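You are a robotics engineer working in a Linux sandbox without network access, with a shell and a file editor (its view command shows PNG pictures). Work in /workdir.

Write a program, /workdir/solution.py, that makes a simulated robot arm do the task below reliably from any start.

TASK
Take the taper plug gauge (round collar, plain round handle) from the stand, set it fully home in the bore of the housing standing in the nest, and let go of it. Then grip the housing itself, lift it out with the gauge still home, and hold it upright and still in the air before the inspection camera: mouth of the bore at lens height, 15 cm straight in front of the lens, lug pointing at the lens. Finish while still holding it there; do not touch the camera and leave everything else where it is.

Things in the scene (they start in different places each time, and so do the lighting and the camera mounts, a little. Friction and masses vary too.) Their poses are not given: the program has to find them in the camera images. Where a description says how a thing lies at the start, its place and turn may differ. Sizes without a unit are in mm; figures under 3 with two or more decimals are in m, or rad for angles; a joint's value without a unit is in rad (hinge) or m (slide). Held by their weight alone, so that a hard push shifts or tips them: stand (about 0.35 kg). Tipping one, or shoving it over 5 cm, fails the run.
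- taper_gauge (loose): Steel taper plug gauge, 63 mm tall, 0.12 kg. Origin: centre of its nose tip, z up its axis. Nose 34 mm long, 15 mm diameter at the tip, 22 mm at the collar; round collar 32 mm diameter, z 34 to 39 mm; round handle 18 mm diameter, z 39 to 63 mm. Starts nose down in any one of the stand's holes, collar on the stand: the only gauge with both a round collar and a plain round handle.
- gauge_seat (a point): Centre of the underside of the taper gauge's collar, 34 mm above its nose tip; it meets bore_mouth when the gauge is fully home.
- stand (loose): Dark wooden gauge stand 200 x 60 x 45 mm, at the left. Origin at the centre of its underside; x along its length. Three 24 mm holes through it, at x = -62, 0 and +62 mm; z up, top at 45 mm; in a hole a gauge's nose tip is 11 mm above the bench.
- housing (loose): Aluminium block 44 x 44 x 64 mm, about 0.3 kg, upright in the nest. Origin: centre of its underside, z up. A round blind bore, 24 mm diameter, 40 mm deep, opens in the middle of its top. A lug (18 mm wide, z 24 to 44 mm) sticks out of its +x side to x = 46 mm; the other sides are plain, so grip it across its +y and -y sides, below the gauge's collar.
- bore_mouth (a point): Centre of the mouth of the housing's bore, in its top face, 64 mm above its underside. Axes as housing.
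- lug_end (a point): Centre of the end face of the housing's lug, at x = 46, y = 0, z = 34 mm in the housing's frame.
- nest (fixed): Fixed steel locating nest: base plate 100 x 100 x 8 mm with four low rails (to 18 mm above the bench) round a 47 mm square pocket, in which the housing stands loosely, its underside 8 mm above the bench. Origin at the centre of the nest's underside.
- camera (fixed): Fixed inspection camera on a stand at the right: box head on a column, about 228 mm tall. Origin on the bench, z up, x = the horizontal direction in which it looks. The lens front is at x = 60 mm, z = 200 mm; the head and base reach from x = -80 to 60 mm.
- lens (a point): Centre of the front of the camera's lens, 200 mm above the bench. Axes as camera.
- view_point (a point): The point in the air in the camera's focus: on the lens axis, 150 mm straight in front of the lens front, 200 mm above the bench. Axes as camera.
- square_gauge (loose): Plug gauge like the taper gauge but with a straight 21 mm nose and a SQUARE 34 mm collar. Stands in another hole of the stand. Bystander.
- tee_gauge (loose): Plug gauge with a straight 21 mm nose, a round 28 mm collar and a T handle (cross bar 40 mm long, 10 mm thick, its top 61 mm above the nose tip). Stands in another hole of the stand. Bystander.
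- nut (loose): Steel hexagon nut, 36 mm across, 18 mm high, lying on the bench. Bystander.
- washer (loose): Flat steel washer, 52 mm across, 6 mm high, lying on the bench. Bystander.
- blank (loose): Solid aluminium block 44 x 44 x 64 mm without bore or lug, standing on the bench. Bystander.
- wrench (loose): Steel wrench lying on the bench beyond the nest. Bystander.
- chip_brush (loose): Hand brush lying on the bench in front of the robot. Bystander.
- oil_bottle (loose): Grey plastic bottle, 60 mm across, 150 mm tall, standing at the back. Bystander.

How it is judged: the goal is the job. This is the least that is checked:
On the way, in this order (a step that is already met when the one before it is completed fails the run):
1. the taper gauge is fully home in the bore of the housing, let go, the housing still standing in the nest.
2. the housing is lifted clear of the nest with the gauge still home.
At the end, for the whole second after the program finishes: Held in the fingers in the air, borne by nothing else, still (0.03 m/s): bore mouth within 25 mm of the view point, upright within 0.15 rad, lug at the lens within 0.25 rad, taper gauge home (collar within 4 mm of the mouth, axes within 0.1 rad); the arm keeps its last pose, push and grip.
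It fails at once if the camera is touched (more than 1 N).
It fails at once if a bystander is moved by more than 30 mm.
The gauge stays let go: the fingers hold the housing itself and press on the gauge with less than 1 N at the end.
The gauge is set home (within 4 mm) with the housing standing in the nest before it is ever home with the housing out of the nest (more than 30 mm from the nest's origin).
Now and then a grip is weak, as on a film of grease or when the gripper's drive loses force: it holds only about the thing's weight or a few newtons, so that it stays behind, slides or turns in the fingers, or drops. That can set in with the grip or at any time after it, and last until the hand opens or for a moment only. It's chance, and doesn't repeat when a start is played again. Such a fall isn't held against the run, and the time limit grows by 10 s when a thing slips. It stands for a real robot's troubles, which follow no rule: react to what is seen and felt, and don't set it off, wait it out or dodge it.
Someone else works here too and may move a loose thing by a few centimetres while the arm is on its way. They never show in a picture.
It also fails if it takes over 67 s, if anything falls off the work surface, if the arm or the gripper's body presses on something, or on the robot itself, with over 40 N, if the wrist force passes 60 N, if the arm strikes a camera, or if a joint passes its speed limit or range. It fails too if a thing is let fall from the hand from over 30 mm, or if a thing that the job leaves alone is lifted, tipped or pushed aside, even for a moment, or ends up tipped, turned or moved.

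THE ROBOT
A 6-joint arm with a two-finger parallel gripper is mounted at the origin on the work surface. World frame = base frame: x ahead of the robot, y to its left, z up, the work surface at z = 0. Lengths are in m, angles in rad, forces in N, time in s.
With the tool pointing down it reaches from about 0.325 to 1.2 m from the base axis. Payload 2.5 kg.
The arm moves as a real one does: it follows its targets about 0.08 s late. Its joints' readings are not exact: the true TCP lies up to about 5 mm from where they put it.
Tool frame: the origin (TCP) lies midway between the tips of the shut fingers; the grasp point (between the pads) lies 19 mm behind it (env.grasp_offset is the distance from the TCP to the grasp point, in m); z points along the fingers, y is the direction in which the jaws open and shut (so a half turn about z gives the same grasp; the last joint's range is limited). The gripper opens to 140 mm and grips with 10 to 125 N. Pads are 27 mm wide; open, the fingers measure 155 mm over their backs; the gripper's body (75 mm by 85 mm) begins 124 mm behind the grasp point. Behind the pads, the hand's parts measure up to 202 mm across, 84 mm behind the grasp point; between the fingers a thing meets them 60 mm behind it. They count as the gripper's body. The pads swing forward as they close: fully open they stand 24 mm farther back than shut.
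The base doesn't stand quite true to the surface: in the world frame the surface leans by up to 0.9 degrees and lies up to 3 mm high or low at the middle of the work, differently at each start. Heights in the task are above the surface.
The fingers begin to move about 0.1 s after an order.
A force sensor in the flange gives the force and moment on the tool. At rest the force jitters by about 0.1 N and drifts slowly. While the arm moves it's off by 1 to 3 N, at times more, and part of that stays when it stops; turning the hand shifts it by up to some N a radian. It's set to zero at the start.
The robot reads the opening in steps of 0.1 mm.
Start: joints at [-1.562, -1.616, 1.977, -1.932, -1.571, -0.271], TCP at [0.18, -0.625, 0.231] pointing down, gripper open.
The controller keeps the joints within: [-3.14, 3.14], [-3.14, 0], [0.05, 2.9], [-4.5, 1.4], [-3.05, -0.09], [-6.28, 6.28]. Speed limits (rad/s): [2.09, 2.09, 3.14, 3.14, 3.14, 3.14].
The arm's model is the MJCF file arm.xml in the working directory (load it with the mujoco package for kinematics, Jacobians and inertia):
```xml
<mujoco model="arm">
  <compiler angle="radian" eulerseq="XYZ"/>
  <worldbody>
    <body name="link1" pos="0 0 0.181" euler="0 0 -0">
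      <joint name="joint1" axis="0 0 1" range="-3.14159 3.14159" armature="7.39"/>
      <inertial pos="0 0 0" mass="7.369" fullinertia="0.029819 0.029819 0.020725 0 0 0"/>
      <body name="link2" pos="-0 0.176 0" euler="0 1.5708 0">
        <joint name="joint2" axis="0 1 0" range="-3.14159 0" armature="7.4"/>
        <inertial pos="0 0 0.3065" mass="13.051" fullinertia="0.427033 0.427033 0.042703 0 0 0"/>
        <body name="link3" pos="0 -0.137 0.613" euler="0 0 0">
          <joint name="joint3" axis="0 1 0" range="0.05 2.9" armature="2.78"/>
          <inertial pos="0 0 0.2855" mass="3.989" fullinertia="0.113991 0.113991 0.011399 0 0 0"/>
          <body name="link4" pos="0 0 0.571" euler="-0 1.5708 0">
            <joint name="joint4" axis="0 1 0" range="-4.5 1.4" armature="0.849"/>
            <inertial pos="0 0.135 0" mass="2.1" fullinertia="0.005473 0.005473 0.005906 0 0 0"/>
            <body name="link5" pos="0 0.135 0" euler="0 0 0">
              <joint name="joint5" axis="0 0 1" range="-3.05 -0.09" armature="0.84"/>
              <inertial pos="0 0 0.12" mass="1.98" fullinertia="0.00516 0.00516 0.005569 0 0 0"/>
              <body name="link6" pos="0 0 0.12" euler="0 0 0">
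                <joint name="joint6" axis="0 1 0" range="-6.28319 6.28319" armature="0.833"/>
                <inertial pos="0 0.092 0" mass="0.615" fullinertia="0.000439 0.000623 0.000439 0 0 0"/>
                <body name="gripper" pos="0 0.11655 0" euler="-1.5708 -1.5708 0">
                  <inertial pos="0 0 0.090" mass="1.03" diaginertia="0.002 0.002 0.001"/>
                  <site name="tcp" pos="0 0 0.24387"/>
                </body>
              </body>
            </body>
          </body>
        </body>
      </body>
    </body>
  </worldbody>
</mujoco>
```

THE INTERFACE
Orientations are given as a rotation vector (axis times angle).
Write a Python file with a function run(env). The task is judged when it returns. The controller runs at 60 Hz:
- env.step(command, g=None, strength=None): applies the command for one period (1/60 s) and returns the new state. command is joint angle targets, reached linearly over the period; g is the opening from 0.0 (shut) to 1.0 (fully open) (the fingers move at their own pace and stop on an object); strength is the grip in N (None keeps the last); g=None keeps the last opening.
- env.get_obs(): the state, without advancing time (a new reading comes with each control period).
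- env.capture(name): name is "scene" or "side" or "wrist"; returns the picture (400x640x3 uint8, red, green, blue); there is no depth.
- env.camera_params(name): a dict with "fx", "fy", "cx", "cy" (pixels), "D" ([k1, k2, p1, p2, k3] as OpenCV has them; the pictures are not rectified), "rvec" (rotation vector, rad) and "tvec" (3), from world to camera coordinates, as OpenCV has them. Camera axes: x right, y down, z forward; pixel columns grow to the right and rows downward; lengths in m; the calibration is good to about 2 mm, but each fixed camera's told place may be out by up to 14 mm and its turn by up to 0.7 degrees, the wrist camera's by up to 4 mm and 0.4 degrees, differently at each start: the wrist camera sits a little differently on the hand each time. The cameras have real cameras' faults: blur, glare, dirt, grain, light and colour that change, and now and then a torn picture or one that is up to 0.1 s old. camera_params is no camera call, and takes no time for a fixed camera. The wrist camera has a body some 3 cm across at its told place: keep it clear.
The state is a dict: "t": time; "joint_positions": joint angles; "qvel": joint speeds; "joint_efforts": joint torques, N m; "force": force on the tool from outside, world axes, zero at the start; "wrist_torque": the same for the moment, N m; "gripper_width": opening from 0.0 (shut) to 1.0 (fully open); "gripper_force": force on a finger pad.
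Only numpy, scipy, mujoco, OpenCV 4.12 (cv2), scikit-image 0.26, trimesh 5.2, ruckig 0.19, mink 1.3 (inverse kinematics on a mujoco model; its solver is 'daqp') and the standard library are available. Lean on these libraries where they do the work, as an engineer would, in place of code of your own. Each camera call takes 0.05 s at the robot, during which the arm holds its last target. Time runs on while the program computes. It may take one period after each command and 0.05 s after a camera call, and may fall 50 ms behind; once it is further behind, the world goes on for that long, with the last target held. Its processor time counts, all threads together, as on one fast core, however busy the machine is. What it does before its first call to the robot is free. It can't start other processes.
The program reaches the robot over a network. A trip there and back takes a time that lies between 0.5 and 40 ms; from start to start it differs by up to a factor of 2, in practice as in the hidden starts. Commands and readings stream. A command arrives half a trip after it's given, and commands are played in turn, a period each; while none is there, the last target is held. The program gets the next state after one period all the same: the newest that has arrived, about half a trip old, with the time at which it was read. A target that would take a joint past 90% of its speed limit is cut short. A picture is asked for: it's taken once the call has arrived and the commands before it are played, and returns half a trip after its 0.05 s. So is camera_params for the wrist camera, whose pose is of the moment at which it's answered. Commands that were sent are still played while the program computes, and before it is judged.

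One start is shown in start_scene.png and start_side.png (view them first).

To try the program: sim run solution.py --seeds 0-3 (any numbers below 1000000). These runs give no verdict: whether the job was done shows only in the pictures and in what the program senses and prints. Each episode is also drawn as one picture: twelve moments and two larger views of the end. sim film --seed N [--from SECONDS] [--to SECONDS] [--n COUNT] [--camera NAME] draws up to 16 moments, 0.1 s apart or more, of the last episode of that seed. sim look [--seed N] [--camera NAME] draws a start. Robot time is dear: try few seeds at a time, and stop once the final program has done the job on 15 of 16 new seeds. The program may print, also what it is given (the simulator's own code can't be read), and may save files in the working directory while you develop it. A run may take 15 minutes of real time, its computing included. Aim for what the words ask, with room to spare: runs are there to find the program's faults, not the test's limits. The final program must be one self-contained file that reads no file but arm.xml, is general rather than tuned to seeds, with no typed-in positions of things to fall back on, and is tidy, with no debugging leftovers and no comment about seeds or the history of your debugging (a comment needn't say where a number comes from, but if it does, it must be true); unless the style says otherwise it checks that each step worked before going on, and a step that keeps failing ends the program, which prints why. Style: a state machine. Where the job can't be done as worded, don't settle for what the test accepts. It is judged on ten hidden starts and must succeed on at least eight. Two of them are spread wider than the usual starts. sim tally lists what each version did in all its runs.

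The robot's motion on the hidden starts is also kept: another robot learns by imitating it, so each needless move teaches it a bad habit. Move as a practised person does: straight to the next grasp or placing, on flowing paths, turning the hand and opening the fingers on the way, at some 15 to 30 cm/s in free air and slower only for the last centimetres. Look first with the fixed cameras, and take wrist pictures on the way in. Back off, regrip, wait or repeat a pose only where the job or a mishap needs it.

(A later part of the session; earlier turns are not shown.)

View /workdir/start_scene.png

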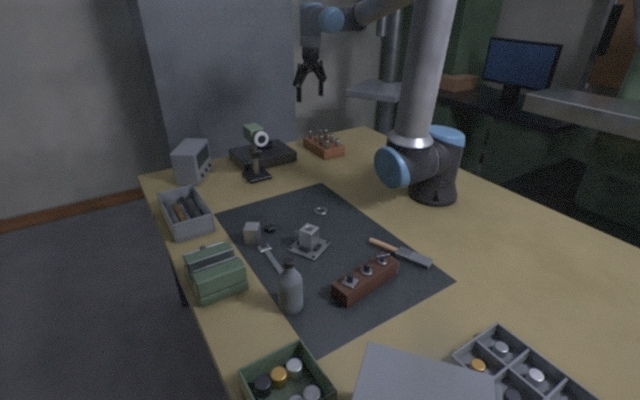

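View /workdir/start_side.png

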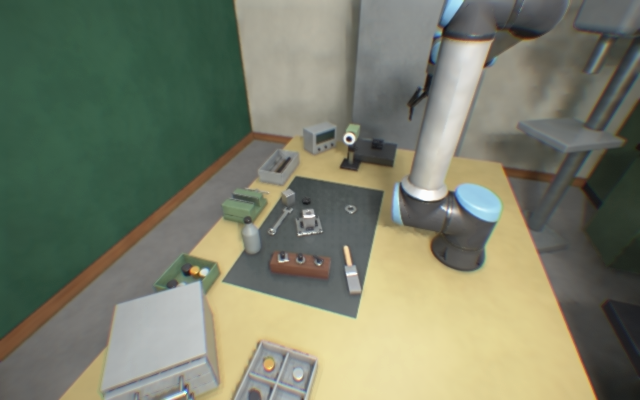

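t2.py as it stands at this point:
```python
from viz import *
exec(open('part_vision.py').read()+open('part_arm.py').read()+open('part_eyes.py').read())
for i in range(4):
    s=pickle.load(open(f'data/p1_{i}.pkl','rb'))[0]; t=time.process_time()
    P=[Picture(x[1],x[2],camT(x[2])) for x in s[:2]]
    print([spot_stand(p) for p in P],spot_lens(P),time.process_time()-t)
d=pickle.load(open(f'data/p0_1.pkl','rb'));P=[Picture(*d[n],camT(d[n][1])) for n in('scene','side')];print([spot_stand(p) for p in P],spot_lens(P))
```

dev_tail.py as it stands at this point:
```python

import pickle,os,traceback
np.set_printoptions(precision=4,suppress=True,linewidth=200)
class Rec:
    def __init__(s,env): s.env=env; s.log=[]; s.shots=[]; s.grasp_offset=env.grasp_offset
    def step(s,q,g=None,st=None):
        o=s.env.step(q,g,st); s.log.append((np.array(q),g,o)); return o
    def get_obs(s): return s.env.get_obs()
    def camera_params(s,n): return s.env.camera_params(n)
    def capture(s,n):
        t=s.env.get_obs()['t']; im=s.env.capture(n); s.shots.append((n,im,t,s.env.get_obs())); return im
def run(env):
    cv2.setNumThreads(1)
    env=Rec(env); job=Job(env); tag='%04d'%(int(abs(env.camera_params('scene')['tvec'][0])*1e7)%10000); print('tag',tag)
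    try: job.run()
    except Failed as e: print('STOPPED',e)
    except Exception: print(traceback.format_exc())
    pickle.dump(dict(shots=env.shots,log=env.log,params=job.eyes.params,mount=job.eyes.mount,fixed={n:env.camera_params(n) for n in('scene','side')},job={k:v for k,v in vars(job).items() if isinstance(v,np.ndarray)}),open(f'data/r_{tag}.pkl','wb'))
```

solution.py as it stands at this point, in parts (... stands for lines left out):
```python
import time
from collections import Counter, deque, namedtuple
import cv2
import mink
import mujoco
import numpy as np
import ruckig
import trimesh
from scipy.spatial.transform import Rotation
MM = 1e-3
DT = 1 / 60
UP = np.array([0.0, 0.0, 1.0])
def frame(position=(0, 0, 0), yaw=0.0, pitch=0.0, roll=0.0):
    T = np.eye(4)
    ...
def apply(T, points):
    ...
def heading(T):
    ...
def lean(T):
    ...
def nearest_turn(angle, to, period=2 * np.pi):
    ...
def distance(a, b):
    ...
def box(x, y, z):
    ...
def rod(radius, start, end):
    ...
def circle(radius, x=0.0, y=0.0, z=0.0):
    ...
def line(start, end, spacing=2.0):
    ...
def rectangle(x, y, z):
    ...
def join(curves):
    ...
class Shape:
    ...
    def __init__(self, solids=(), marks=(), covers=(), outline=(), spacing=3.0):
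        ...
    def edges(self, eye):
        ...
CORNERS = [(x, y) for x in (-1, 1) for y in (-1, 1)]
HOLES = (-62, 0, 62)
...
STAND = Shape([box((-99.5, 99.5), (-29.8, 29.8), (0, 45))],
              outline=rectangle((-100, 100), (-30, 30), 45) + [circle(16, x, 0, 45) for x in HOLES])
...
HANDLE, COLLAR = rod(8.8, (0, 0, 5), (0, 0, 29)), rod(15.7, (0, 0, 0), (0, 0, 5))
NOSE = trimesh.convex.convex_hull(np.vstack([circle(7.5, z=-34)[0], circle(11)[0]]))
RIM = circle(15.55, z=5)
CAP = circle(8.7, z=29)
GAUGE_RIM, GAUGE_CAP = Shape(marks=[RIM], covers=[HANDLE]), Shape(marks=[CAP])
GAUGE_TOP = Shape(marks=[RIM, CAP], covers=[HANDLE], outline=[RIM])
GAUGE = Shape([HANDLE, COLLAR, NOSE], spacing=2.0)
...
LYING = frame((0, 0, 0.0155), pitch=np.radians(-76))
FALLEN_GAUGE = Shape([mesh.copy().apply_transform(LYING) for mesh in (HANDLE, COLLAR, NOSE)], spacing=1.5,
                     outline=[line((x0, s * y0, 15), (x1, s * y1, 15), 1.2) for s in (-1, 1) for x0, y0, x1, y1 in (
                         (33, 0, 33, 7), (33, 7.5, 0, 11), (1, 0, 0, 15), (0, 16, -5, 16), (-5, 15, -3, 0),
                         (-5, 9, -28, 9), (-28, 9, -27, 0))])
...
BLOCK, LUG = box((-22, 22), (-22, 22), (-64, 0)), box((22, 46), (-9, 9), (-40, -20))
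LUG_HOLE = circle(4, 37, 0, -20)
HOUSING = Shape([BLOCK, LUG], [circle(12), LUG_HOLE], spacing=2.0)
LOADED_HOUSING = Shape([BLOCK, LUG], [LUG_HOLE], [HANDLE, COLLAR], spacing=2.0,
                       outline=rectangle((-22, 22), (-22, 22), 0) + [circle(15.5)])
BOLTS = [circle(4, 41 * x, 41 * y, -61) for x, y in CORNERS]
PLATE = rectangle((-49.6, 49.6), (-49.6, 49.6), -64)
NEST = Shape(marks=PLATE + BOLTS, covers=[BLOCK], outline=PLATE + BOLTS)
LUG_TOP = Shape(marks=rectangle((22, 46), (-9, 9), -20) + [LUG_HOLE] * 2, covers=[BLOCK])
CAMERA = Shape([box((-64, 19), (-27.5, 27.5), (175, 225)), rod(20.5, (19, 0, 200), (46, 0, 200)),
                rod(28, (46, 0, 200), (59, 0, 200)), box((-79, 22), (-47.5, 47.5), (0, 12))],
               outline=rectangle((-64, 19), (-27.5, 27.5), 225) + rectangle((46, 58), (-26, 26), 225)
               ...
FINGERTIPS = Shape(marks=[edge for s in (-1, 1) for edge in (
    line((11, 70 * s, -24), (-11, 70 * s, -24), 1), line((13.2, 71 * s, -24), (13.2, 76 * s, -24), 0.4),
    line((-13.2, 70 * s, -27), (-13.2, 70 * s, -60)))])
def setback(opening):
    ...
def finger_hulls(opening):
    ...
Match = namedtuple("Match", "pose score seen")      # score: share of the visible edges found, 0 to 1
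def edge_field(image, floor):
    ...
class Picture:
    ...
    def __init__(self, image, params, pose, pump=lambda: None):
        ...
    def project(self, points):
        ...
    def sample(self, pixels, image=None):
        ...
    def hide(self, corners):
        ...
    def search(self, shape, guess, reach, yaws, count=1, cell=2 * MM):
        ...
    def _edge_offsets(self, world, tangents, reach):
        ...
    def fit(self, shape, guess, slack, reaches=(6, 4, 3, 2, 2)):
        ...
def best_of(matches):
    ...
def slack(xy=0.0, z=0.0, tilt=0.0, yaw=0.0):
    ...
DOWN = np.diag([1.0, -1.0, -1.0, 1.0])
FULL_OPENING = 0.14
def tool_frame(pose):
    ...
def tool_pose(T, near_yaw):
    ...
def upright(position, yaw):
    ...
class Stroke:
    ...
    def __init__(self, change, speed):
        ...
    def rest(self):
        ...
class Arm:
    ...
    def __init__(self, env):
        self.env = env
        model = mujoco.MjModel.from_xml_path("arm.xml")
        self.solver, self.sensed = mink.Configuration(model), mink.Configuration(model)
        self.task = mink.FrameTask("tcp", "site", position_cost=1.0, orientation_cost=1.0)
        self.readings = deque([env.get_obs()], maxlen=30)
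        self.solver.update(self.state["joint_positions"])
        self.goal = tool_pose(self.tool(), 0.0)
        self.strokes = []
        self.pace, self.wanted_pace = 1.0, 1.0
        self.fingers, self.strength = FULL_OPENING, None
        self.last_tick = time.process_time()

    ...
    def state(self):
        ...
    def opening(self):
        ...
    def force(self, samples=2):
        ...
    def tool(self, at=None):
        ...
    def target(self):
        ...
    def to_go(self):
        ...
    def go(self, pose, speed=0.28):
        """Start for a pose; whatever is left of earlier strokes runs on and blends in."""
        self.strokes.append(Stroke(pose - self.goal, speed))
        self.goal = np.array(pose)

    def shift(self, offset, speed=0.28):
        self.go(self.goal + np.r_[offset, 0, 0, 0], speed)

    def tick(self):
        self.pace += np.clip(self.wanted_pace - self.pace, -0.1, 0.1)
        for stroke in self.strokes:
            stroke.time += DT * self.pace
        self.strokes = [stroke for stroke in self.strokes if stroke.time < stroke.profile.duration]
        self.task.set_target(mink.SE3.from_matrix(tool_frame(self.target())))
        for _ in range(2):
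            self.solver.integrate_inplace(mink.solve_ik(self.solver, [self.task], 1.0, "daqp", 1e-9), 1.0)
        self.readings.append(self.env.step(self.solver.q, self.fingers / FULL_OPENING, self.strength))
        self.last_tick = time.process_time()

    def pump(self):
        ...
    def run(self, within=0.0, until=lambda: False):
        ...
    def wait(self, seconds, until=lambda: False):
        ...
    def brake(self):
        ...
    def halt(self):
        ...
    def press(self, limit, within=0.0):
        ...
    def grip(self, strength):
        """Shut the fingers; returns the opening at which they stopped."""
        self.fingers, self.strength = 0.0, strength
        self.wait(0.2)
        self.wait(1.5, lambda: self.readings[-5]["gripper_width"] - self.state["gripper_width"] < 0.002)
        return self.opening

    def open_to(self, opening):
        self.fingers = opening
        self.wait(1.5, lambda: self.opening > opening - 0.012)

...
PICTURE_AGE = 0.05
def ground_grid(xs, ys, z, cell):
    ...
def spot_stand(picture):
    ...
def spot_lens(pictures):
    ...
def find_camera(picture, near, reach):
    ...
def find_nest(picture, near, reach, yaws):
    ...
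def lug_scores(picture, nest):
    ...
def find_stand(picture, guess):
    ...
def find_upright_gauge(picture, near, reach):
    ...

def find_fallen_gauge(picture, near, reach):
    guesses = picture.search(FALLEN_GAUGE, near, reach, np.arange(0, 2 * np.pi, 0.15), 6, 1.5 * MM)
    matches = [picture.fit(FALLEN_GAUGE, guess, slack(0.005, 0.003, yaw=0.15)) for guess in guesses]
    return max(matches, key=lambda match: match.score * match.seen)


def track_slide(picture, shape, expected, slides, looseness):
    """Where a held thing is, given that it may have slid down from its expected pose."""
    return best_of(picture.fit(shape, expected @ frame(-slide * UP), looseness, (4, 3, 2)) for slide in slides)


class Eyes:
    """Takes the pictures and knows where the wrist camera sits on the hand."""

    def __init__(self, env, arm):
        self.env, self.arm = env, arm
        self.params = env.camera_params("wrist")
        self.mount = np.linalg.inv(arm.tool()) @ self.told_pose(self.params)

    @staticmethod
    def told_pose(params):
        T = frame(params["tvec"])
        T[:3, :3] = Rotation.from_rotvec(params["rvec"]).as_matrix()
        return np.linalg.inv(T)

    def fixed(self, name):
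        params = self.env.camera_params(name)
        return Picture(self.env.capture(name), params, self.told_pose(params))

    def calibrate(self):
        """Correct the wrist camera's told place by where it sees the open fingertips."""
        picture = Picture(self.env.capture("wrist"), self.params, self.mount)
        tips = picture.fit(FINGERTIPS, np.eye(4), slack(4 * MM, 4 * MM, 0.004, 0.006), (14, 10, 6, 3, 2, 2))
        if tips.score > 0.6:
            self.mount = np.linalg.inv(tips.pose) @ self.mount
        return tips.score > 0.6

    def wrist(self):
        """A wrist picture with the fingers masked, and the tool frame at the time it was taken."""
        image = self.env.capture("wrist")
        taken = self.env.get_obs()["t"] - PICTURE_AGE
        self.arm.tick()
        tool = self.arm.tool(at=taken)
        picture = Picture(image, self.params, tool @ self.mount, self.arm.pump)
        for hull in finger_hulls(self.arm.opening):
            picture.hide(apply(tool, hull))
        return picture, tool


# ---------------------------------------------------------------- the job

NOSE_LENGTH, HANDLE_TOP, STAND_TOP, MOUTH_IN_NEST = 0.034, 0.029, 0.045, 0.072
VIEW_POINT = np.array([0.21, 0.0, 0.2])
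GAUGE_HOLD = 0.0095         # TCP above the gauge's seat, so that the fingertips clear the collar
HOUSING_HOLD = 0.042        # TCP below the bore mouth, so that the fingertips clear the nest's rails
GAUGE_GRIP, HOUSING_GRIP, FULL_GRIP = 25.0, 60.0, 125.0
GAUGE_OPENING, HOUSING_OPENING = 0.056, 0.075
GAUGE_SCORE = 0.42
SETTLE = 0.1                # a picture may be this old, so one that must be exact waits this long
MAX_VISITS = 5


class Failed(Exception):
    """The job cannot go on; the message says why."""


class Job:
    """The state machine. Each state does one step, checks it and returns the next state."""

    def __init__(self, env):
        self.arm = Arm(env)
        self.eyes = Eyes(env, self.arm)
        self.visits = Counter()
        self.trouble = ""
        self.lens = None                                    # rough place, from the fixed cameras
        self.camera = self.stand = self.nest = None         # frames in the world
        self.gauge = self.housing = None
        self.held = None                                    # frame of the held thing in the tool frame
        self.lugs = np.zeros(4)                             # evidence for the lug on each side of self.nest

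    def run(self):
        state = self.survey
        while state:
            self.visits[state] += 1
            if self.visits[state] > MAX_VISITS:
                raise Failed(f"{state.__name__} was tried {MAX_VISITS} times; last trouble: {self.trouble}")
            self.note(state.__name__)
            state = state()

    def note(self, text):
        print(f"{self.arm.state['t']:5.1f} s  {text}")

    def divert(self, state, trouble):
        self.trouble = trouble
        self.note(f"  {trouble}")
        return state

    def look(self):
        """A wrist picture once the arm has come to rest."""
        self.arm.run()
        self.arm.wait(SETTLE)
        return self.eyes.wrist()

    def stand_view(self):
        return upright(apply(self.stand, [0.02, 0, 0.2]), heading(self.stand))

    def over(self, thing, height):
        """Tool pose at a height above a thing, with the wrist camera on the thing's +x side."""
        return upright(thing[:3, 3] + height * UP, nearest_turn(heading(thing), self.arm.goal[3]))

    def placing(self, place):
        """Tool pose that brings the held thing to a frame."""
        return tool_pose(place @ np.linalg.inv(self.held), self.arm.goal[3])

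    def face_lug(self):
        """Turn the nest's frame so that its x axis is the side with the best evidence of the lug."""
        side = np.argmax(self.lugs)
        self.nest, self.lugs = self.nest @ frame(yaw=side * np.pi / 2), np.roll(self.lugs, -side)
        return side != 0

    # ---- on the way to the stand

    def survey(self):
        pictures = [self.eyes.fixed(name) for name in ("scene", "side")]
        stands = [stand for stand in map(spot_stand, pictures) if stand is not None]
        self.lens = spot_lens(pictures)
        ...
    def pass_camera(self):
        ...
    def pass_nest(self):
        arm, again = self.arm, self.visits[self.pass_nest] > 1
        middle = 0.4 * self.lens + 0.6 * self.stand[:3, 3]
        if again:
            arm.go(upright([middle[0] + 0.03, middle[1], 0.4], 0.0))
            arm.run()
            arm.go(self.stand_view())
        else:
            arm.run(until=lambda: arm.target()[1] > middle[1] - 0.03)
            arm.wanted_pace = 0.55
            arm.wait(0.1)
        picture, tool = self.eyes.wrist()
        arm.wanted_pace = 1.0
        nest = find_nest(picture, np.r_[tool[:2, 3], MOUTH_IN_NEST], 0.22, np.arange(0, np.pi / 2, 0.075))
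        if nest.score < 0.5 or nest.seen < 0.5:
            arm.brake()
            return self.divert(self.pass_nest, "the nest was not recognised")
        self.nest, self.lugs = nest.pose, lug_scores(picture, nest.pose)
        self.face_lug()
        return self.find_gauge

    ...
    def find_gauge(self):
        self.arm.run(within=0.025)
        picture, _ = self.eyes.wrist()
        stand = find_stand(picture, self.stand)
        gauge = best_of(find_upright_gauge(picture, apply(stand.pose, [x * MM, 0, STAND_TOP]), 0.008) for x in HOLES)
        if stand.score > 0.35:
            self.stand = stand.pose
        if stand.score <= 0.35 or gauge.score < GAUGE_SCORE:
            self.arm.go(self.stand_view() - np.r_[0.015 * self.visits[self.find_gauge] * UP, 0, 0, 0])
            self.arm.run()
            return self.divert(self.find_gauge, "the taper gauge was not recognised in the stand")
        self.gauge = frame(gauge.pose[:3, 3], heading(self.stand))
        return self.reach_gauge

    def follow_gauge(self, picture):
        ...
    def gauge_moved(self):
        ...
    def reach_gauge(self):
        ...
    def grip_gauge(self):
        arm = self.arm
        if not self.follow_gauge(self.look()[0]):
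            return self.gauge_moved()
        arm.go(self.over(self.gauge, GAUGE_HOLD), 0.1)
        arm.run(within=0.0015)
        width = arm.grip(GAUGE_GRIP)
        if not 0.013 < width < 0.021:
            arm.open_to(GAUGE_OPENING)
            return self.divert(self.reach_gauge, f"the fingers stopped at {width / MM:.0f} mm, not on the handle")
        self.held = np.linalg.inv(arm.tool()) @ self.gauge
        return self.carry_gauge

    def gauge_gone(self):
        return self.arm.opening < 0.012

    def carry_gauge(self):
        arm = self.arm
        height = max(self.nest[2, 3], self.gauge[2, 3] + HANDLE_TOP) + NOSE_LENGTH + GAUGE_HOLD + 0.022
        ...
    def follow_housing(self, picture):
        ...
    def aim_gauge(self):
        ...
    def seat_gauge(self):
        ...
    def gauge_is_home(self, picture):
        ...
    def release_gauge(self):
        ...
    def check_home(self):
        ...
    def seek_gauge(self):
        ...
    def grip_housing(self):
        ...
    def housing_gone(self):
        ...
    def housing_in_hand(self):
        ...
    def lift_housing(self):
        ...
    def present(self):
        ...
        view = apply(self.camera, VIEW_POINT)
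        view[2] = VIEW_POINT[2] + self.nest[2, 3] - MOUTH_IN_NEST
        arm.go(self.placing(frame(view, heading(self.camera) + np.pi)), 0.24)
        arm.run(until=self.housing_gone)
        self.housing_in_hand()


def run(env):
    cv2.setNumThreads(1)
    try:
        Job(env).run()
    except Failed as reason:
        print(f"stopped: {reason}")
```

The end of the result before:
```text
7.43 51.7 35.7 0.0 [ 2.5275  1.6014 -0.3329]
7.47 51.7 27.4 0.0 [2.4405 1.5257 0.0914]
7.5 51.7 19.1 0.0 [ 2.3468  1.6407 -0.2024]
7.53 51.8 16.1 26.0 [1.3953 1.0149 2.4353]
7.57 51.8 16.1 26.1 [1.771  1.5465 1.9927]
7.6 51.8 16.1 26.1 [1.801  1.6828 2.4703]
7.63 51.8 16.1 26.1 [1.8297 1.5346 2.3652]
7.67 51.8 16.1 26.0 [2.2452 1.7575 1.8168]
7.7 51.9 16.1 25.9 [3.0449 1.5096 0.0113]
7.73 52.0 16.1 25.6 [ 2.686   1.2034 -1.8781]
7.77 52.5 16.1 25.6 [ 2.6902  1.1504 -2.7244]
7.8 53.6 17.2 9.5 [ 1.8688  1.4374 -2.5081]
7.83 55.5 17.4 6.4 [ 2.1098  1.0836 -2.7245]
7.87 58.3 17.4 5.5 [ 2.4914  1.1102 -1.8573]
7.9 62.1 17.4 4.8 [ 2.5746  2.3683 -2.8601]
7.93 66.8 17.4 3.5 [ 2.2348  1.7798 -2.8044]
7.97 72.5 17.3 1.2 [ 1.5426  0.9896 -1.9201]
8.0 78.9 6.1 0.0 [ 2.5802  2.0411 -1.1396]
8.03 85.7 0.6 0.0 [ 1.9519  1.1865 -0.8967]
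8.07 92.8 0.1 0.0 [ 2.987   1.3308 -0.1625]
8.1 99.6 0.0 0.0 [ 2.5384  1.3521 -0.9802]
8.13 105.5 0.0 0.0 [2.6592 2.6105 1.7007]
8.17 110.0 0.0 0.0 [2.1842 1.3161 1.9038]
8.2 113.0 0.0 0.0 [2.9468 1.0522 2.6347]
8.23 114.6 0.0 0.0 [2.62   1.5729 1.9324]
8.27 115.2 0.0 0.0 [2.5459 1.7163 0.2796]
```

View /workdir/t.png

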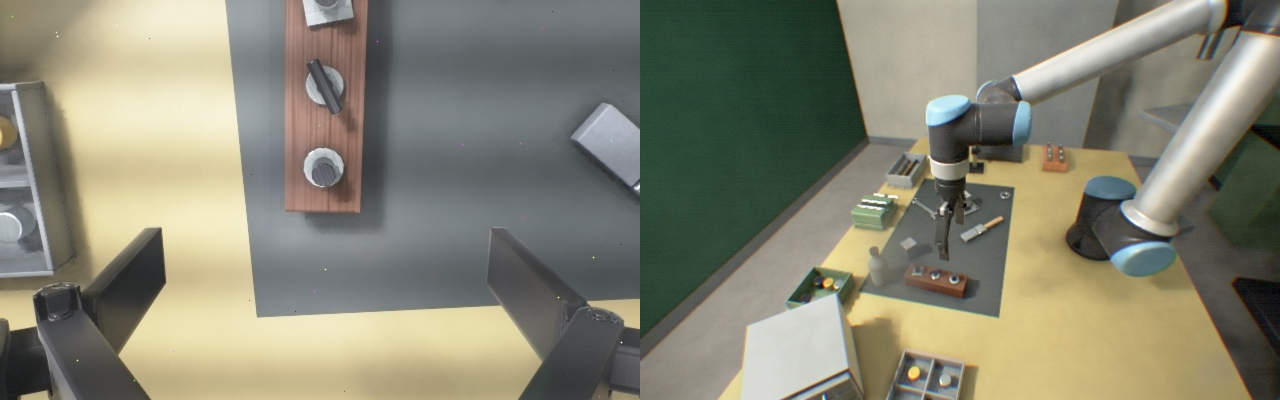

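```bash
cd /workdir; python - <<'E'
s=open('part_job.py').read()
a=s.index("    def gauge_gone(self):"); b=s.index("def run(env):")
s=s[:a]+'''    def lift_gauge(self):
        arm = self.arm
        top = max(self.housing[2, 3], self.gauge[2, 3] + HANDLE_TOP) + NOSE_LENGTH + CLEARANCE
        arm.shift((top - self.gauge[2, 3]) * UP, 0.25)
        if not arm.run(0.025, arm.grip_is_weak):
            return self.carry_gauge
        arm.brake()
        if not self.gauge_gone() and not self.gauge_askew():
            arm.go(self.over(self.gauge, GAUGE_HOLD + 0.016), 0.06)
            arm.press(6)
        arm.open_to(GAUGE_OPENING)
        return self.divert(self.seek_gauge if self.gauge_askew() else self.reach_gauge, "the grip on the gauge gave way")

    def bore(self, height=0.0):
        """The gauge's frame at a height above home. A slanting hand leans away from the inspection camera."""
        yaw = heading(self.camera) if self.gauge_askew() else heading(self.housing)
        return frame(self.housing[:3, 3] + height * UP, yaw)

    def carry_gauge(self):
        self.arm.go(self.placing(self.bore(NOSE_LENGTH + CLEARANCE)))
        if self.arm.run(until=self.gauge_gone):
            return self.divert(self.seek_gauge, "the gauge has slipped out of the fingers")
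        return self.aim_gauge

    def follow_housing(self, picture, shape):
        """Update the housing's frame from a close picture; False if it does not show."""
        if not self.in_nest:
            housing = picture.fit(shape, self.housing, slack(3 * MM, 3 * MM, 0.03, 0.05), (8, 6, 4, 3, 2))
            self.note(f"loose housing {housing.pose[:3,3]} {lean(housing.pose):.3f} {housing.score:.2f}")  #DBG
            if housing.score > 0.35:
                self.housing = housing.pose
            return housing.score > 0.35
        nest = find_nest(picture, self.nest[:3, 3], 0.04, heading(self.nest) + np.arange(-0.1, 0.11, 0.05))
        if nest.score < 0.5:
            return False
        self.take_nest(picture, nest.pose)
        housing = picture.fit(shape, self.nest, slack(1 * MM, 0.5 * MM, yaw=0.02), (4, 3, 2))
        self.housing = housing.pose
        self.note(f"nest {nest.pose[:3,3]} {nest.score:.2f} {nest.seen:.2f} {self.lugs} housing {(housing.pose-self.nest)[:3,3]*1e3} {housing.score:.2f}")  #DBG
        return True

    def follow_held_gauge(self, picture, tool):
        """Update the gauge's frame in the hand, should it have slid or turned."""
        expected = tool @ self.held
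        if self.gauge_askew():
            gauge = track_slide(picture, GAUGE, expected, (-0.004, 0, 0.004), [2 * MM, 0.7 * MM, 2 * MM, 0, 0.06, 0])
        else:
            gauge = track_slide(picture, GAUGE_TOP, expected, np.arange(0, 0.021, 0.005),
                                [0.5 * MM, 0.7 * MM, 4 * MM, 0, 0.03, 0])
        self.note(f"held {(gauge.pose-expected)[:3,3]*1e3} {lean(gauge.pose):.3f} {gauge.score:.2f} {gauge.seen:.2f}")  #DBG
        if gauge.score > 0.4 and (self.gauge_askew() or distance(gauge.pose[:3, 3], expected[:3, 3]) > 0.0035):
            self.held = np.linalg.inv(tool) @ gauge.pose

    def aim_gauge(self):
        arm = self.arm
        picture, tool = self.look()
        if self.gauge_gone():
            return self.divert(self.seek_gauge, "the gauge has slipped out of the fingers")
        if not self.follow_housing(picture, HOUSING):
            arm.shift(0.015 * UP)
            return self.divert(self.aim_gauge, "the housing was not recognised")
        self.follow_held_gauge(picture, tool)
        if abs(self.placing(self.bore())[3] - arm.goal[3]) > 0.5:
            return self.divert(self.carry_gauge, "the lug is on another side")
        return self.seat_gauge

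    def seat_gauge(self):
        short = self.set_down(self.placing(self.bore()))
        self.note(f"touched at {short*1e3:.1f}")  #DBG
        if self.gauge_gone():
            return self.divert(self.seek_gauge, "the gauge has slipped out of the fingers")
        if short > 0.022:
            self.arm.shift(CLEARANCE * UP)
            return self.divert(self.aim_gauge, "the gauge's nose met the rim of the bore")
        return self.release_gauge

    def release_gauge(self):
        arm = self.arm
        arm.open_to(HOUSING_OPENING)
        if self.gauge_askew():
            arm.shift(0.07 * UP)
            arm.run(within=0.03)
            arm.go(self.over(self.housing, 0.06))
            arm.run()
            arm.wait(SETTLE)
        return self.check_home

    def gauge_is_home(self, picture, mouth):
        gauge = picture.fit(GAUGE_TOP, mouth, slack(0.7 * MM, 4 * MM), (4, 3, 2))
        cap = picture.fit(GAUGE_CAP, gauge.pose, slack(0.5 * MM), (2,))
        self.note(f"home? {(gauge.pose-mouth)[:3,3]*1e3} {gauge.score:.2f} cap {cap.score:.2f}")  #DBG
        return max(gauge.score, cap.score) > 0.4 and gauge.pose[2, 3] - mouth[2, 3] < 0.004

    def check_home(self):
        for _ in range(3):
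            picture, _ = self.eyes.wrist()
            found = self.follow_housing(picture, LOADED_HOUSING)
            if found and self.gauge_is_home(picture, self.housing):
                return self.grip_housing
        if found:
            return self.divert(self.seek_gauge, "the gauge is not home")
        return self.divert(self.seek_housing, "the housing is not where it was")

    # ---- a gauge that has been dropped

    def look_around(self, attempt):
        """A wide picture of the bench below the hand, and its middle; later attempts look ahead and behind."""
        arm = self.arm
        arm.brake()
        arm.shift(max(0.0, 0.22 - arm.goal[2]) * UP)
        arm.run(within=0.06)
        ahead = (0.0, 0.12, -0.24, 0.12)[attempt % 4]
        place = apply(frame(arm.goal[:3], arm.goal[3]), [ahead, 0, 0])
        place[:2] *= max(1.0, NEAREST_REACH / np.linalg.norm(place[:2]))
        arm.go(upright(place, arm.goal[3]))
        picture, tool = self.look()
        return picture, apply(tool, [-0.03, 0, 0]) * [1, 1, 0]

    def seek_gauge(self):
        self.arm.fingers = FULL_OPENING
        picture, middle = self.look_around(self.visits[self.seek_gauge] - 1)
        for place in (self.housing[:3, 3], *apply(self.stand, [[x * MM, 0, STAND_TOP] for x in HOLES])):
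            gauge = find_upright_gauge(picture, place, 0.02)
            self.note(f"upright? {gauge.score:.2f}")  #DBG
            if gauge.score > GAUGE_SCORE and distance(place, self.housing[:3, 3]) < 0.01:
                return self.approach_housing
            if gauge.score > GAUGE_SCORE:
                self.gauge = frame(gauge.pose[:3, 3], heading(self.stand))
                return self.reach_gauge
        fallen = find_fallen_gauge(picture, middle + (self.nest[2, 3] - MOUTH_IN_NEST) * UP, 0.22)
        self.note(f"fallen {fallen.pose[:3,3]} {heading(fallen.pose):.2f} {fallen.score:.2f} {fallen.seen:.2f}")  #DBG
        if fallen.score * fallen.seen < FALLEN_SCORE:
            return self.divert(self.seek_gauge, "the dropped gauge is not to be seen")
        self.gauge = fallen.pose @ LYING
        return self.reach_fallen_gauge

    def slanting_grip(self, back):
        """Tool pose on the fallen gauge's handle, or `back` short of it, the hand leaning away from the nose."""
        yaw = nearest_turn(heading(self.gauge), 0.0)
        for slant in np.radians([30, 15]):
            grip = tool_frame(np.r_[self.gauge[:3, 3], yaw, -slant, 0])
            if np.linalg.norm(apply(grip, [0, 0, -WRIST_LENGTH])[:2]) > NEAREST_REACH:
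                break
        pad_corner = 0.0135 * abs(grip[:3, 0] @ self.gauge[:3, 2])
        return np.r_[apply(self.gauge, (0.008 + pad_corner) * UP) - back * grip[:3, 2], yaw, -slant, 0]

    def reach_fallen_gauge(self):
        arm = self.arm
        arm.fingers = GAUGE_OPENING
        arm.go(self.slanting_grip(0.075), 0.2)
        if arm.press(12):
            return self.divert(self.seek_gauge, "something is in the way of the dropped gauge")
        fallen = find_fallen_gauge(self.look()[0], (self.gauge @ np.linalg.inv(LYING))[:3, 3], 0.05)
        self.note(f"fallen {fallen.pose[:3,3]} {heading(fallen.pose):.2f} {fallen.score:.2f} {fallen.seen:.2f}")  #DBG
        if fallen.score * fallen.seen < FALLEN_SCORE:
            return self.divert(self.seek_gauge, "the dropped gauge has rolled away")
        before, self.gauge = self.gauge, fallen.pose @ LYING
        if distance(before[:3, 3], self.gauge[:3, 3]) > 0.008:
            return self.divert(self.reach_fallen_gauge, "the dropped gauge is still rolling")
        return self.grip_fallen_gauge

    def grip_fallen_gauge(self):
        arm = self.arm
        arm.fingers = 0.04
        arm.go(self.slanting_grip(0.035), 0.1)
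        arm.run(within=0.005)
        arm.go(self.slanting_grip(0.0), 0.035)
        if arm.press(6):
            arm.shift(0.002 * UP)
            arm.run()
        width = arm.grip(2 * GAUGE_GRIP)
        self.note(f"width {width*1e3:.1f}")  #DBG
        if not 0.013 < width < 0.021:
            arm.open_to(0.04)
            arm.go(self.slanting_grip(0.075), 0.15)
            return self.divert(self.reach_fallen_gauge, f"the fingers stopped at {width / MM:.0f} mm, not on the handle")
        self.held = np.linalg.inv(arm.tool()) @ self.gauge
        return self.lift_gauge

    # ---- the housing

    def grip_housing(self):
        arm = self.arm
        arm.descend(self.over(self.housing, -HOUSING_HOLD), 0.12)
        if arm.press(10):
            return self.divert(self.seek_housing, "the fingers met something beside the housing")
        width = arm.grip(HOUSING_GRIP)
        if not 0.039 < width < 0.047:
            arm.open_to(HOUSING_OPENING)
            return self.divert(self.seek_housing, f"the fingers stopped at {width / MM:.0f} mm, not on the housing")
        self.held = np.linalg.inv(arm.tool()) @ self.housing
        return self.lift_housing

    def housing_gone(self):
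        return self.arm.opening < 0.038

    def follow_held_housing(self):
        """Update the housing's frame in the hand from a new picture, which is returned with how far it slipped."""
        for _ in range(3):
            picture, tool = self.eyes.wrist()
            expected = tool @ self.held
            housing = track_slide(picture, LOADED_HOUSING, expected, np.arange(0, 0.036, 0.007),
                                  [2 * MM, 0.7 * MM, 4 * MM, 0, 0.08, 0.01])
            slip = np.linalg.norm(apply(housing.pose, BLOCK.vertices) - apply(expected, BLOCK.vertices), axis=1).max()
            self.note(f"held {(housing.pose-expected)[:3,3]*1e3} slip {slip*1e3:.1f} {lean(housing.pose):.3f} {housing.score:.2f} w {self.arm.opening*1e3:.1f} {self.arm.state['gripper_force']:.1f}")  #DBG
            if housing.score > 0.3:
                if slip > SLIP:
                    self.held = np.linalg.inv(tool) @ housing.pose
                return picture, housing.pose, slip
        return picture, expected, np.inf

    def lift_housing(self):
        arm = self.arm
        arm.shift(0.05 * UP, 0.15)
        if arm.run(0.022, arm.grip_is_weak) or self.follow_held_housing()[2] > SLIP:
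            return self.divert(self.put_housing_back, "the grip on the housing gave way")
        return self.present_housing

    def present_housing(self):
        arm = self.arm
        view = apply(self.camera, VIEW_POINT)
        view[2] = VIEW_POINT[2] + self.nest[2, 3] - MOUTH_IN_NEST
        arm.go(self.placing(frame(view, heading(self.camera) + np.pi)), 0.24)
        if arm.run(until=arm.grip_is_weak):
            return self.divert(self.steady_housing, "the grip on the housing gave way")
        return self.check_hold

    def check_hold(self):
        for _ in range(3):
            picture, housing, slip = self.follow_held_housing()
            if slip > SLIP or self.arm.grip_is_weak():
                return self.divert(self.steady_housing, "the housing has slipped in the fingers")
            if self.gauge_is_home(picture, housing):
                self.note("the housing is held before the camera with the gauge home")
                return None
        return self.divert(self.put_housing_back, "the gauge is not seen home")

    def steady_housing(self):
        """After a slip: go on if the grip is firm again and still deep enough, otherwise take a new grip."""
        arm = self.arm
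        arm.strength = FULL_GRIP
        arm.brake()
        if not self.housing_gone():
            before = self.follow_held_housing()[1]
            arm.wait(SETTLE)
            _, after, slip = self.follow_held_housing()
            firm = slip < SLIP and distance(before[:3, 3], after[:3, 3]) < 0.002 and not arm.grip_is_weak()
            if firm and self.held[2, 3] < -0.018 and lean(after) < 0.1:
                return self.present_housing
        return self.put_housing_back

    def put_housing_back(self):
        arm = self.arm
        arm.brake()
        place = self.nest if self.in_nest else self.housing
        if not self.housing_gone():
            self.follow_held_housing()
            above = self.placing(place) + np.r_[0.016 * UP, 0, 0, 0]
            if distance(above[:2], arm.goal[:2]) > 0.008:
                arm.go(above, 0.2)
                if not arm.run(until=self.housing_gone):
                    self.follow_held_housing()
        if self.housing_gone():
            return self.divert(self.seek_housing, "the housing has slipped out of the fingers")
        short = self.set_down(self.placing(place))
        self.note(f"put back at {short*1e3:.1f}")  #DBG
        arm.open_to(HOUSING_OPENING)
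        self.in_nest &= short < 0.006
        return self.approach_housing

    def approach_housing(self):
        arm = self.arm
        arm.fingers = HOUSING_OPENING
        arm.go(self.over(self.housing, 0.05 if arm.goal[2] > self.housing[2, 3] + 0.05 else GAUGE_HOLD), 0.2)
        arm.run()
        arm.wait(SETTLE)
        return self.check_home

    def seek_housing(self):
        arm = self.arm
        arm.brake()
        caught_gauge = not arm.grip_is_weak() and 0.013 < arm.opening < 0.035
        if not caught_gauge:
            arm.fingers = FULL_OPENING
        picture, middle = self.look_around(self.visits[self.seek_housing] - 1)
        mouth = middle + (self.nest[2, 3] - 0.005) * UP
        housing = find_loose_housing(picture, HOUSING if caught_gauge else LOADED_HOUSING, mouth, 0.18)
        self.note(f"sought {housing.pose[:3,3]} {heading(housing.pose):.2f} {lean(housing.pose):.2f} {housing.score:.2f} {caught_gauge}")  #DBG
        if housing.score < 0.35:
            return self.divert(self.seek_housing, "the housing is not to be seen standing; it may have fallen over")
        self.housing = housing.pose
        self.in_nest = distance(self.housing[:3, 3], self.nest[:3, 3]) < 0.006
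        if caught_gauge:
            self.held = DOWN @ frame(-GAUGE_HOLD * UP)
            return self.carry_gauge
        return self.approach_housing


'''+s[b:]
s=s.replace("        self.held = np.linalg.inv(arm.tool()) @ self.gauge\n        return self.carry_gauge","        self.held = np.linalg.inv(arm.tool()) @ self.gauge\n        return self.lift_gauge")
a=s.index("    def face_lug"); b=s.index("    # ---- on the way")
s=s[:a]+'''    def set_down(self, pose):
        """Lower the held thing to a pose, feeling for the last millimetres; returns how far above it it stopped."""
        arm = self.arm
        arm.descend(pose + np.r_[0.003 * UP, 0, 0, 0], 0.06)
        if not arm.press(7, within=0.002):
            arm.shift(-0.01 * UP, 0.013)
            arm.press(3.5)
        return arm.goal[2] - pose[2]

    def take_nest(self, picture, pose):
        """Adopt a frame of the nest, turned so that x is the side with the best evidence of the lug."""
        self.lugs += lug_scores(picture, pose)
        side = np.argmax(self.lugs)
        self.nest, self.lugs = pose @ frame(yaw=side * np.pi / 2), np.roll(self.lugs, -side)
        self.housing = self.nest

    def gauge_gone(self):
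        return self.arm.opening < 0.012

    def gauge_askew(self):
        """Whether the gauge is held at a slant, as it is when picked up from the bench."""
        return lean(DOWN @ self.held) > 0.5

'''+s[b:]
s=s.replace('''        self.nest, self.lugs = nest.pose, lug_scores(picture, nest.pose)
        self.face_lug()
''','''        self.take_nest(picture, nest.pose)
''')
s=s.replace('''GAUGE_SCORE = 0.42
''','''GAUGE_SCORE, FALLEN_SCORE = 0.42, 0.42
CLEARANCE = 0.022           # under the carried gauge's nose
SLIP = 0.006                # a held housing that has shifted by more has slipped
NEAREST_REACH, WRIST_LENGTH = 0.36, 0.36
''')
s=s.replace('''        self.held = None   ''','''        self.in_nest = True                                 # the housing's place, while it is not held
        self.held = None   ''')
s=s.replace('''        if stand.score <= 0.35 or gauge.score < GAUGE_SCORE:
''','''        if stand.score <= 0.35 or gauge.score < GAUGE_SCORE:
            if self.held is not None:
                return self.divert(self.seek_gauge, "the gauge has not fallen back into the stand")
''')
open('part_job.py','w').write(s)

s=open('part_arm.py').read()
s=s.replace('''    def tick(self):''','''    def descend(self, pose, speed):
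        """Start down to a pose, lining up above it first."""
        self.go(np.r_[pose[:2], self.goal[2], pose[3:]], 0.15)
        self.run(within=0.003)
        self.go(pose, speed)

    def tick(self):''')
s=s.replace('''        self.wait(1.5, lambda: self.readings[-5]["gripper_width"] - self.state["gripper_width"] < 0.002)
        return self.opening
''','''        self.wait(1.5, lambda: self.readings[-5]["gripper_width"] - self.state["gripper_width"] < 0.002)
        self.firm = 0.5 * strength
        return self.opening

    def grip_is_weak(self):
        return all(self.readings[-age]["gripper_force"] < self.firm for age in (1, 2, 3))
''')
s=s.replace("self.fingers, self.strength = FULL_OPENING, None","self.fingers, self.strength, self.firm = FULL_OPENING, None, 0.0")
open('part_arm.py','w').write(s)

s=open('part_eyes.py').read()
s=s.replace('''def track_slide(''','''def find_loose_housing(picture, shape, near, reach):
    """The housing standing anywhere; the lug tells it from the blank block."""
    matches = []
    for guess in picture.search(LOADED_HOUSING, near, reach, np.arange(0, np.pi / 2, 0.1), 5, 1.5 * MM):
        for side in range(4):
            housing = picture.fit(shape, guess @ frame(yaw=side * np.pi / 2), slack(0.004, 0.004, 0.06, 0.08))
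            lug = picture.fit(LUG_TOP, housing.pose, slack(0.5 * MM), (2,))
            matches.append(Match(housing.pose, np.sqrt(housing.score * lug.score * lug.seen), housing.seen))
    return best_of(matches)


def track_slide(''')
open('part_eyes.py','w').write(s)

s=open('dev_tail.py').read()
s=s.replace('''        o=s.env.step(q,g,st);''','''        g=s.fault(g)
        o=s.env.step(q,g,st);''').replace("def run(env):","""def inject(job,env,kind):
    S=dict(n=0,left=0,done=False)
    def fault(g):
        if S['left']>0: S['left']-=1; return S['g']
        if S['done'] or not kind: return g
        st,n,width,dur=kind
        if job.visits[getattr(job,st)]: S['n']+=1
        if S['n']>n: S.update(done=True,left=dur,g=width/.14); print('   >>> INJECT',kind,job.arm.target())
        return g
    env.fault=fault
def run(env):""").replace("print('tag',tag)","print('tag',tag); inject(job,env,FAULT)").replace("    except Exception: print","    except BaseException: print")
open('dev_tail.py','w').write(s)
E
cat > build.sh <<'E'
cat part_vision.py part_arm.py part_eyes.py part_job.py > full.py; grep -v '#DBG' full.py > solution.py; (cat full.py dev_tail.py; echo "FAULT=${1:-None}") > dev.py
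E
sh build.sh; sim run dev.py --seeds 15-16 | grep -v drawn;  sh build.sh "('carry_gauge',35,.03,12)"; sim run dev.py --seeds 20-21 | grep -v drawn
```

```text
seed 15: ran (16.39 s)
  peaks (forces smoothed over 0.04 s; joint_speed as a share of its limit): {'wrist_N': 11.71, 'joint_speed': 0.28}
  printed:
    tag 0267
      0.0 s  survey
      0.0 s  pass_camera
      2.4 s  cam [ 0.5407 -0.143   0.1945] 1.578 0.57
      2.9 s  cam [ 0.5406 -0.1413  0.1931] 1.577 0.58
      2.9 s  pass_nest
      4.5 s  nest [0.4959 0.0245 0.0698] -1.20 0.82 1.00 [0.5931 0.0953 0.2188 0.0531]
      4.5 s  find_gauge
      5.6 s  stand [ 0.5024  0.3956 -0.0001] 0.86 [0.4418 0.3998 0.0461] 0.74
      5.6 s  reach_gauge
      6.6 s  gauge [0.4412 0.3996 0.0405] 0.82 stand 0.0438
      7.2 s  grip_gauge
      7.4 s  gauge [0.4414 0.3997 0.0409] 0.67 stand 0.0435
      7.8 s  width 16.1 [-0.1332 -0.1072  2.0945] 25.9
      7.8 s  lift_gauge
      8.3 s  carry_gauge
     10.1 s  aim_gauge
     10.3 s  nest [0.4978 0.0253 0.0676] 0.84 0.84 [1.2005 0.2195 0.2467 0.294 ] housing [-0.0704 -0.1795  0.0472] 0.64
     10.3 s  held [ 0.0247  0.0606 -1.0535] 0.007 0.75 0.32
     10.3 s  seat_gauge
     11.8 s  touched at -1.2
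     11.8 s  release_gauge
     12.1 s  check_home
     12.2 s  nest [0.498  0.0249 0.0674] 0.86 0.81 [1.8424 0.2458 0.2523 0.4681] housing [ 0.1477 -0.7194 -0.2986] 0.56
     12.2 s  home? [ 0.3134 -0.0254 -0.5024] 0.56 cap 0.86
     12.2 s  grip_housing
     13.3 s  lift_housing
     13.8 s  held [ 0.5609 -0.7064 -0.3023] slip 1.2 0.020 0.65 w 42.5 60.5
     13.8 s  present_housing
     15.0 s  check_hold
     15.1 s  held [ 0.2995 -0.6278 -1.3019] slip 1.9 0.021 0.78 w 42.5 60.4
     15.1 s  home? [0.3267 0.4888 0.3339] 0.54 cap 0.75
     15.1 s  the housing is held before the camera with the gauge home
seed 16: ran (16.33 s)
  peaks (forces smoothed over 0.04 s; joint_speed as a share of its limit): {'wrist_N': 11.5, 'joint_speed': 0.31}
  printed:
    tag 8312
      0.0 s  survey
      0.0 s  pass_camera
      2.3 s  cam [ 0.5042 -0.2123  0.2021] 1.677 0.63
      2.8 s  cam [ 0.504  -0.2129  0.2013] 1.673 0.58
      2.8 s  pass_nest
      4.3 s  nest [ 0.5163 -0.0942  0.0683] -0.76 0.71 1.00 [0.7168 0.141  0.2413 0.0447]
      4.3 s  find_gauge
      5.3 s  stand [0.5216 0.3018 0.0006] 0.68 [0.4603 0.3061 0.0459] 0.66
      5.3 s  reach_gauge
      6.4 s  gauge [0.459  0.3066 0.0402] 0.72 stand 0.0422
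      7.0 s  grip_gauge
      7.2 s  gauge [0.4583 0.3068 0.038 ] 0.74 stand 0.0421
      7.6 s  width 16.1 [-0.6004 -0.0324  2.4651] 26.1
      7.6 s  lift_gauge
      8.1 s  carry_gauge
     10.0 s  aim_gauge
     10.2 s  nest [ 0.5147 -0.1133  0.0731] 0.87 0.86 [1.2821 0.3877 0.2413 0.2619] housing [0.5941 0.1834 0.0216] 0.60
     10.2 s  held [ 0.0973 -0.0358 -1.4965] 0.001 0.66 0.30
     10.2 s  seat_gauge
     11.9 s  touched at -1.5
     11.9 s  release_gauge
     12.2 s  check_home
     12.3 s  nest [ 0.5152 -0.1134  0.0723] 0.83 0.89 [1.8884 0.4188 0.2616 0.3737] housing [0.1503 0.4385 0.0584] 0.58
     12.3 s  home? [ 0.0985  0.1071 -2.5004] 0.64 cap 0.97
     12.3 s  grip_housing
     13.4 s  lift_housing
     13.9 s  held [ 0.5088 -0.6764  1.3303] slip 1.9 0.003 0.61 w 42.5 60.5
     13.9 s  present_housing
     14.9 s  check_hold
     15.0 s  held [-0.0468 -0.7923 -1.4936] slip 1.8 0.005 0.69 w 42.5 60.4
     15.0 s  home? [ 0.1762  0.4047 -0.6202] 0.59 cap 0.74
     15.0 s  the housing is held before the camera with the gauge home
2 run
seed 20: ran (17.96 s, 2.35 s of it while the program computed)
  peaks (forces smoothed over 0.04 s; joint_speed as a share of its limit): {'wrist_N': 3.58, 'joint_speed': 0.33}
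  printed:
    tag 3794
      0.0 s  survey
      0.0 s  pass_camera
      2.2 s  cam [ 0.5116 -0.2597  0.2005] 1.785 0.64
      2.6 s  cam [ 0.512  -0.2606  0.2002] 1.779 0.55
      2.6 s  pass_nest
      4.4 s  nest [0.4956 0.0594 0.0697] -1.59 0.86 1.00 [0.6688 0.0727 0.0163 0.0411]
      4.4 s  find_gauge
      5.5 s  stand [ 0.5109  0.2766 -0.0061] 0.53 [0.512  0.2777 0.0397] 0.53
      5.5 s  reach_gauge
      6.5 s  gauge [0.5128 0.2768 0.0399] 0.82 stand 0.0395
      7.1 s  grip_gauge
      7.3 s  gauge [0.513  0.2768 0.039 ] 0.88 stand 0.0399
      7.7 s  width 16.1 [-0.5278  0.0566  2.0862] 25.9
      7.7 s  lift_gauge
      8.2 s  carry_gauge
       >>> INJECT ('carry_gauge', 35, 0.03, 12) [ 0.508   0.2115  0.1352 -0.4601 -0.0001  0.    ]
      9.2 s    the gauge has slipped out of the fingers
      9.2 s  seek_gauge
     10.3 s  upright? 0.30
     10.3 s  upright? 0.28
     10.3 s  upright? 0.23
     10.3 s  upright? 0.17
     10.3 s  fallen [ 0.5166  0.0729 -0.0023] -3.07 0.31 1.00
     10.3 s    the dropped gauge is not to be seen
     10.3 s  seek_gauge
     12.0 s  upright? 0.27
     12.0 s  upright? 0.00
     12.0 s  upright? 0.00
     12.0 s  upright? 0.00
     12.0 s  fallen [ 0.6104 -0.0567 -0.0017] 0.45 0.31 1.00
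     12.0 s    the dropped gauge is not to be seen
     12.0 s  seek_gauge
     13.9 s  upright? 0.00
     13.9 s  upright? 0.32
     13.9 s  upright? 0.23
     13.9 s  upright? 0.22
     13.9 s  fallen [ 0.5931  0.2767 -0.0029] 2.90 0.39 1.00
     13.9 s    the dropped gauge is not to be seen
     13.9 s  seek_gauge
     15.5 s  upright? 0.32
     15.5 s  upright? 0.30
     15.5 s  upright? 0.20
     15.5 s  upright? 0.20
     15.5 s  fallen [ 0.4896  0.1455 -0.003 ] 1.76 0.28 1.00
     15.5 s    the dropped gauge is not to be seen
     15.5 s  seek_gauge
     16.1 s  upright? 0.31
     16.1 s  upright? 0.29
     16.1 s  upright? 0.23
     16.1 s  upright? 0.17
     16.1 s  fallen [ 0.4893  0.1461 -0.0033] 1.76 0.28 1.00
     16.1 s    the dropped gauge is not to be seen
    STOPPED seek_gauge was tried 5 times; last trouble: the dropped gauge is not to be seen
seed 21: ran (19.05 s, 0.63 s of it while the program computed)
  peaks (forces smoothed over 0.04 s; joint_speed as a share of its limit): {'wrist_N': 3.64, 'joint_speed': 0.61}
  printed:
    tag 3394
      0.0 s  survey
      0.0 s  pass_camera
      2.1 s  cam [ 0.4923 -0.1606  0.1999] 1.570 0.54
      2.6 s  cam [ 0.4936 -0.1609  0.1992] 1.561 0.56
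      2.6 s  pass_nest
      4.3 s  nest [ 0.507  -0.0469  0.0692] -1.92 0.71 1.00 [0.5912 0.2315 0.0147 0.1186]
      4.3 s  find_gauge
      5.3 s  stand [ 0.4884  0.363  -0.0033] 0.80 [0.55   0.3518 0.0416] 0.73
      5.3 s  reach_gauge
      6.3 s  gauge [0.5501 0.351  0.0404] 0.77 stand 0.0415
      7.0 s  grip_gauge
      7.2 s  gauge [0.5505 0.3514 0.04  ] 0.85 stand 0.0407
      7.6 s  width 16.1 [-0.0808  0.0487  2.4536] 26.0
      7.6 s  lift_gauge
      8.0 s  carry_gauge
       >>> INJECT ('carry_gauge', 35, 0.03, 12) [ 0.5395  0.2492  0.1351 -0.6366 -0.0001  0.    ]
      9.1 s    the gauge has slipped out of the fingers
      9.1 s  seek_gauge
     10.2 s  upright? 0.12
     10.2 s  upright? 0.00
     10.2 s  upright? 0.00
     10.2 s  upright? 0.00
     10.2 s  fallen [ 0.5154  0.1186 -0.0039] 1.41 0.44 1.00
     10.2 s  reach_fallen_gauge
     13.4 s  fallen [ 0.5171  0.1215 -0.0053] 1.43 0.64 1.00
     13.4 s  grip_fallen_gauge
     15.5 s  width 14.2
     15.5 s  lift_gauge
     16.1 s  carry_gauge
     17.5 s  aim_gauge
    Traceback (most recent call last):
      File "/workdir/dev.py", line 1138, in run
        try: job.run()
             ~~~~~~~^^
      File "/workdir/dev.py", line 633, in run
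        state = state()
      File "/workdir/dev.py", line 867, in aim_gauge
        if not self.follow_housing(picture, HOUSING):
               ~~~~~~~~~~~~~~~~~~~^^^^^^^^^^^^^^^^^^
      File "/workdir/dev.py", line 844, in follow_housing
        self.take_nest(picture, nest.pose)
        ~~~~~~~~~~~~~~^^^^^^^^^^^^^^^^^^^^
      File "/workdir/dev.py", line 671, in take_nest
        self.lugs += lug_scores(picture, pose)
                     ~~~~~~~~~~^^^^^^^^^^^^^^^
      File "/workdir/dev.py", line 511, in lug_scores
        sides = [picture.fit(LUG_TOP, nest @ frame(yaw=side * np.pi / 2), slack(1.2 * MM, yaw=0.02), (3, 2))
                 ~~~~~~~~~~~^^^^^^^^^^^^^^^^^^^^^^^^^^^^^^^^^^^^^^^^^^^^^^^^^^^^^^^^^^^^^^^^^^^^^^^^^^^^^^^^
      File "/workdir/dev.py", line 268, in fit
        seen = self.sample(self.project(apply(pose, points))[None], self.clear)[0] > 0
               ~~~~~~~~~~~^^^^^^^^^^^^^^^^^^^^^^^^^^^^^^^^^^^^^^^^^^^^^^^^^^^^^
      File "/workdir/dev.py", line 209, in sample
        return cv2.remap(self.image if image is None else image, pixels.astype(np.float32), None, cv2.INTER_LINEAR)
               ~~~~~~~~~^^^^^^^^^^^^^^^^^^^^^^^^^^^^^^^^^^^^^^^^^^^^^^^^^^^^^^^^^^^^^^^^^^^^^^^^^^^^^^^^^^^^^^^^^^^
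    cv2.error: OpenCV(4.12.0) /io/opencv/modules/imgproc/src/imgwarp.cpp:1703: error: (-215:Assertion failed) !_map1.empty() in function 'remap'
    
2 run
```

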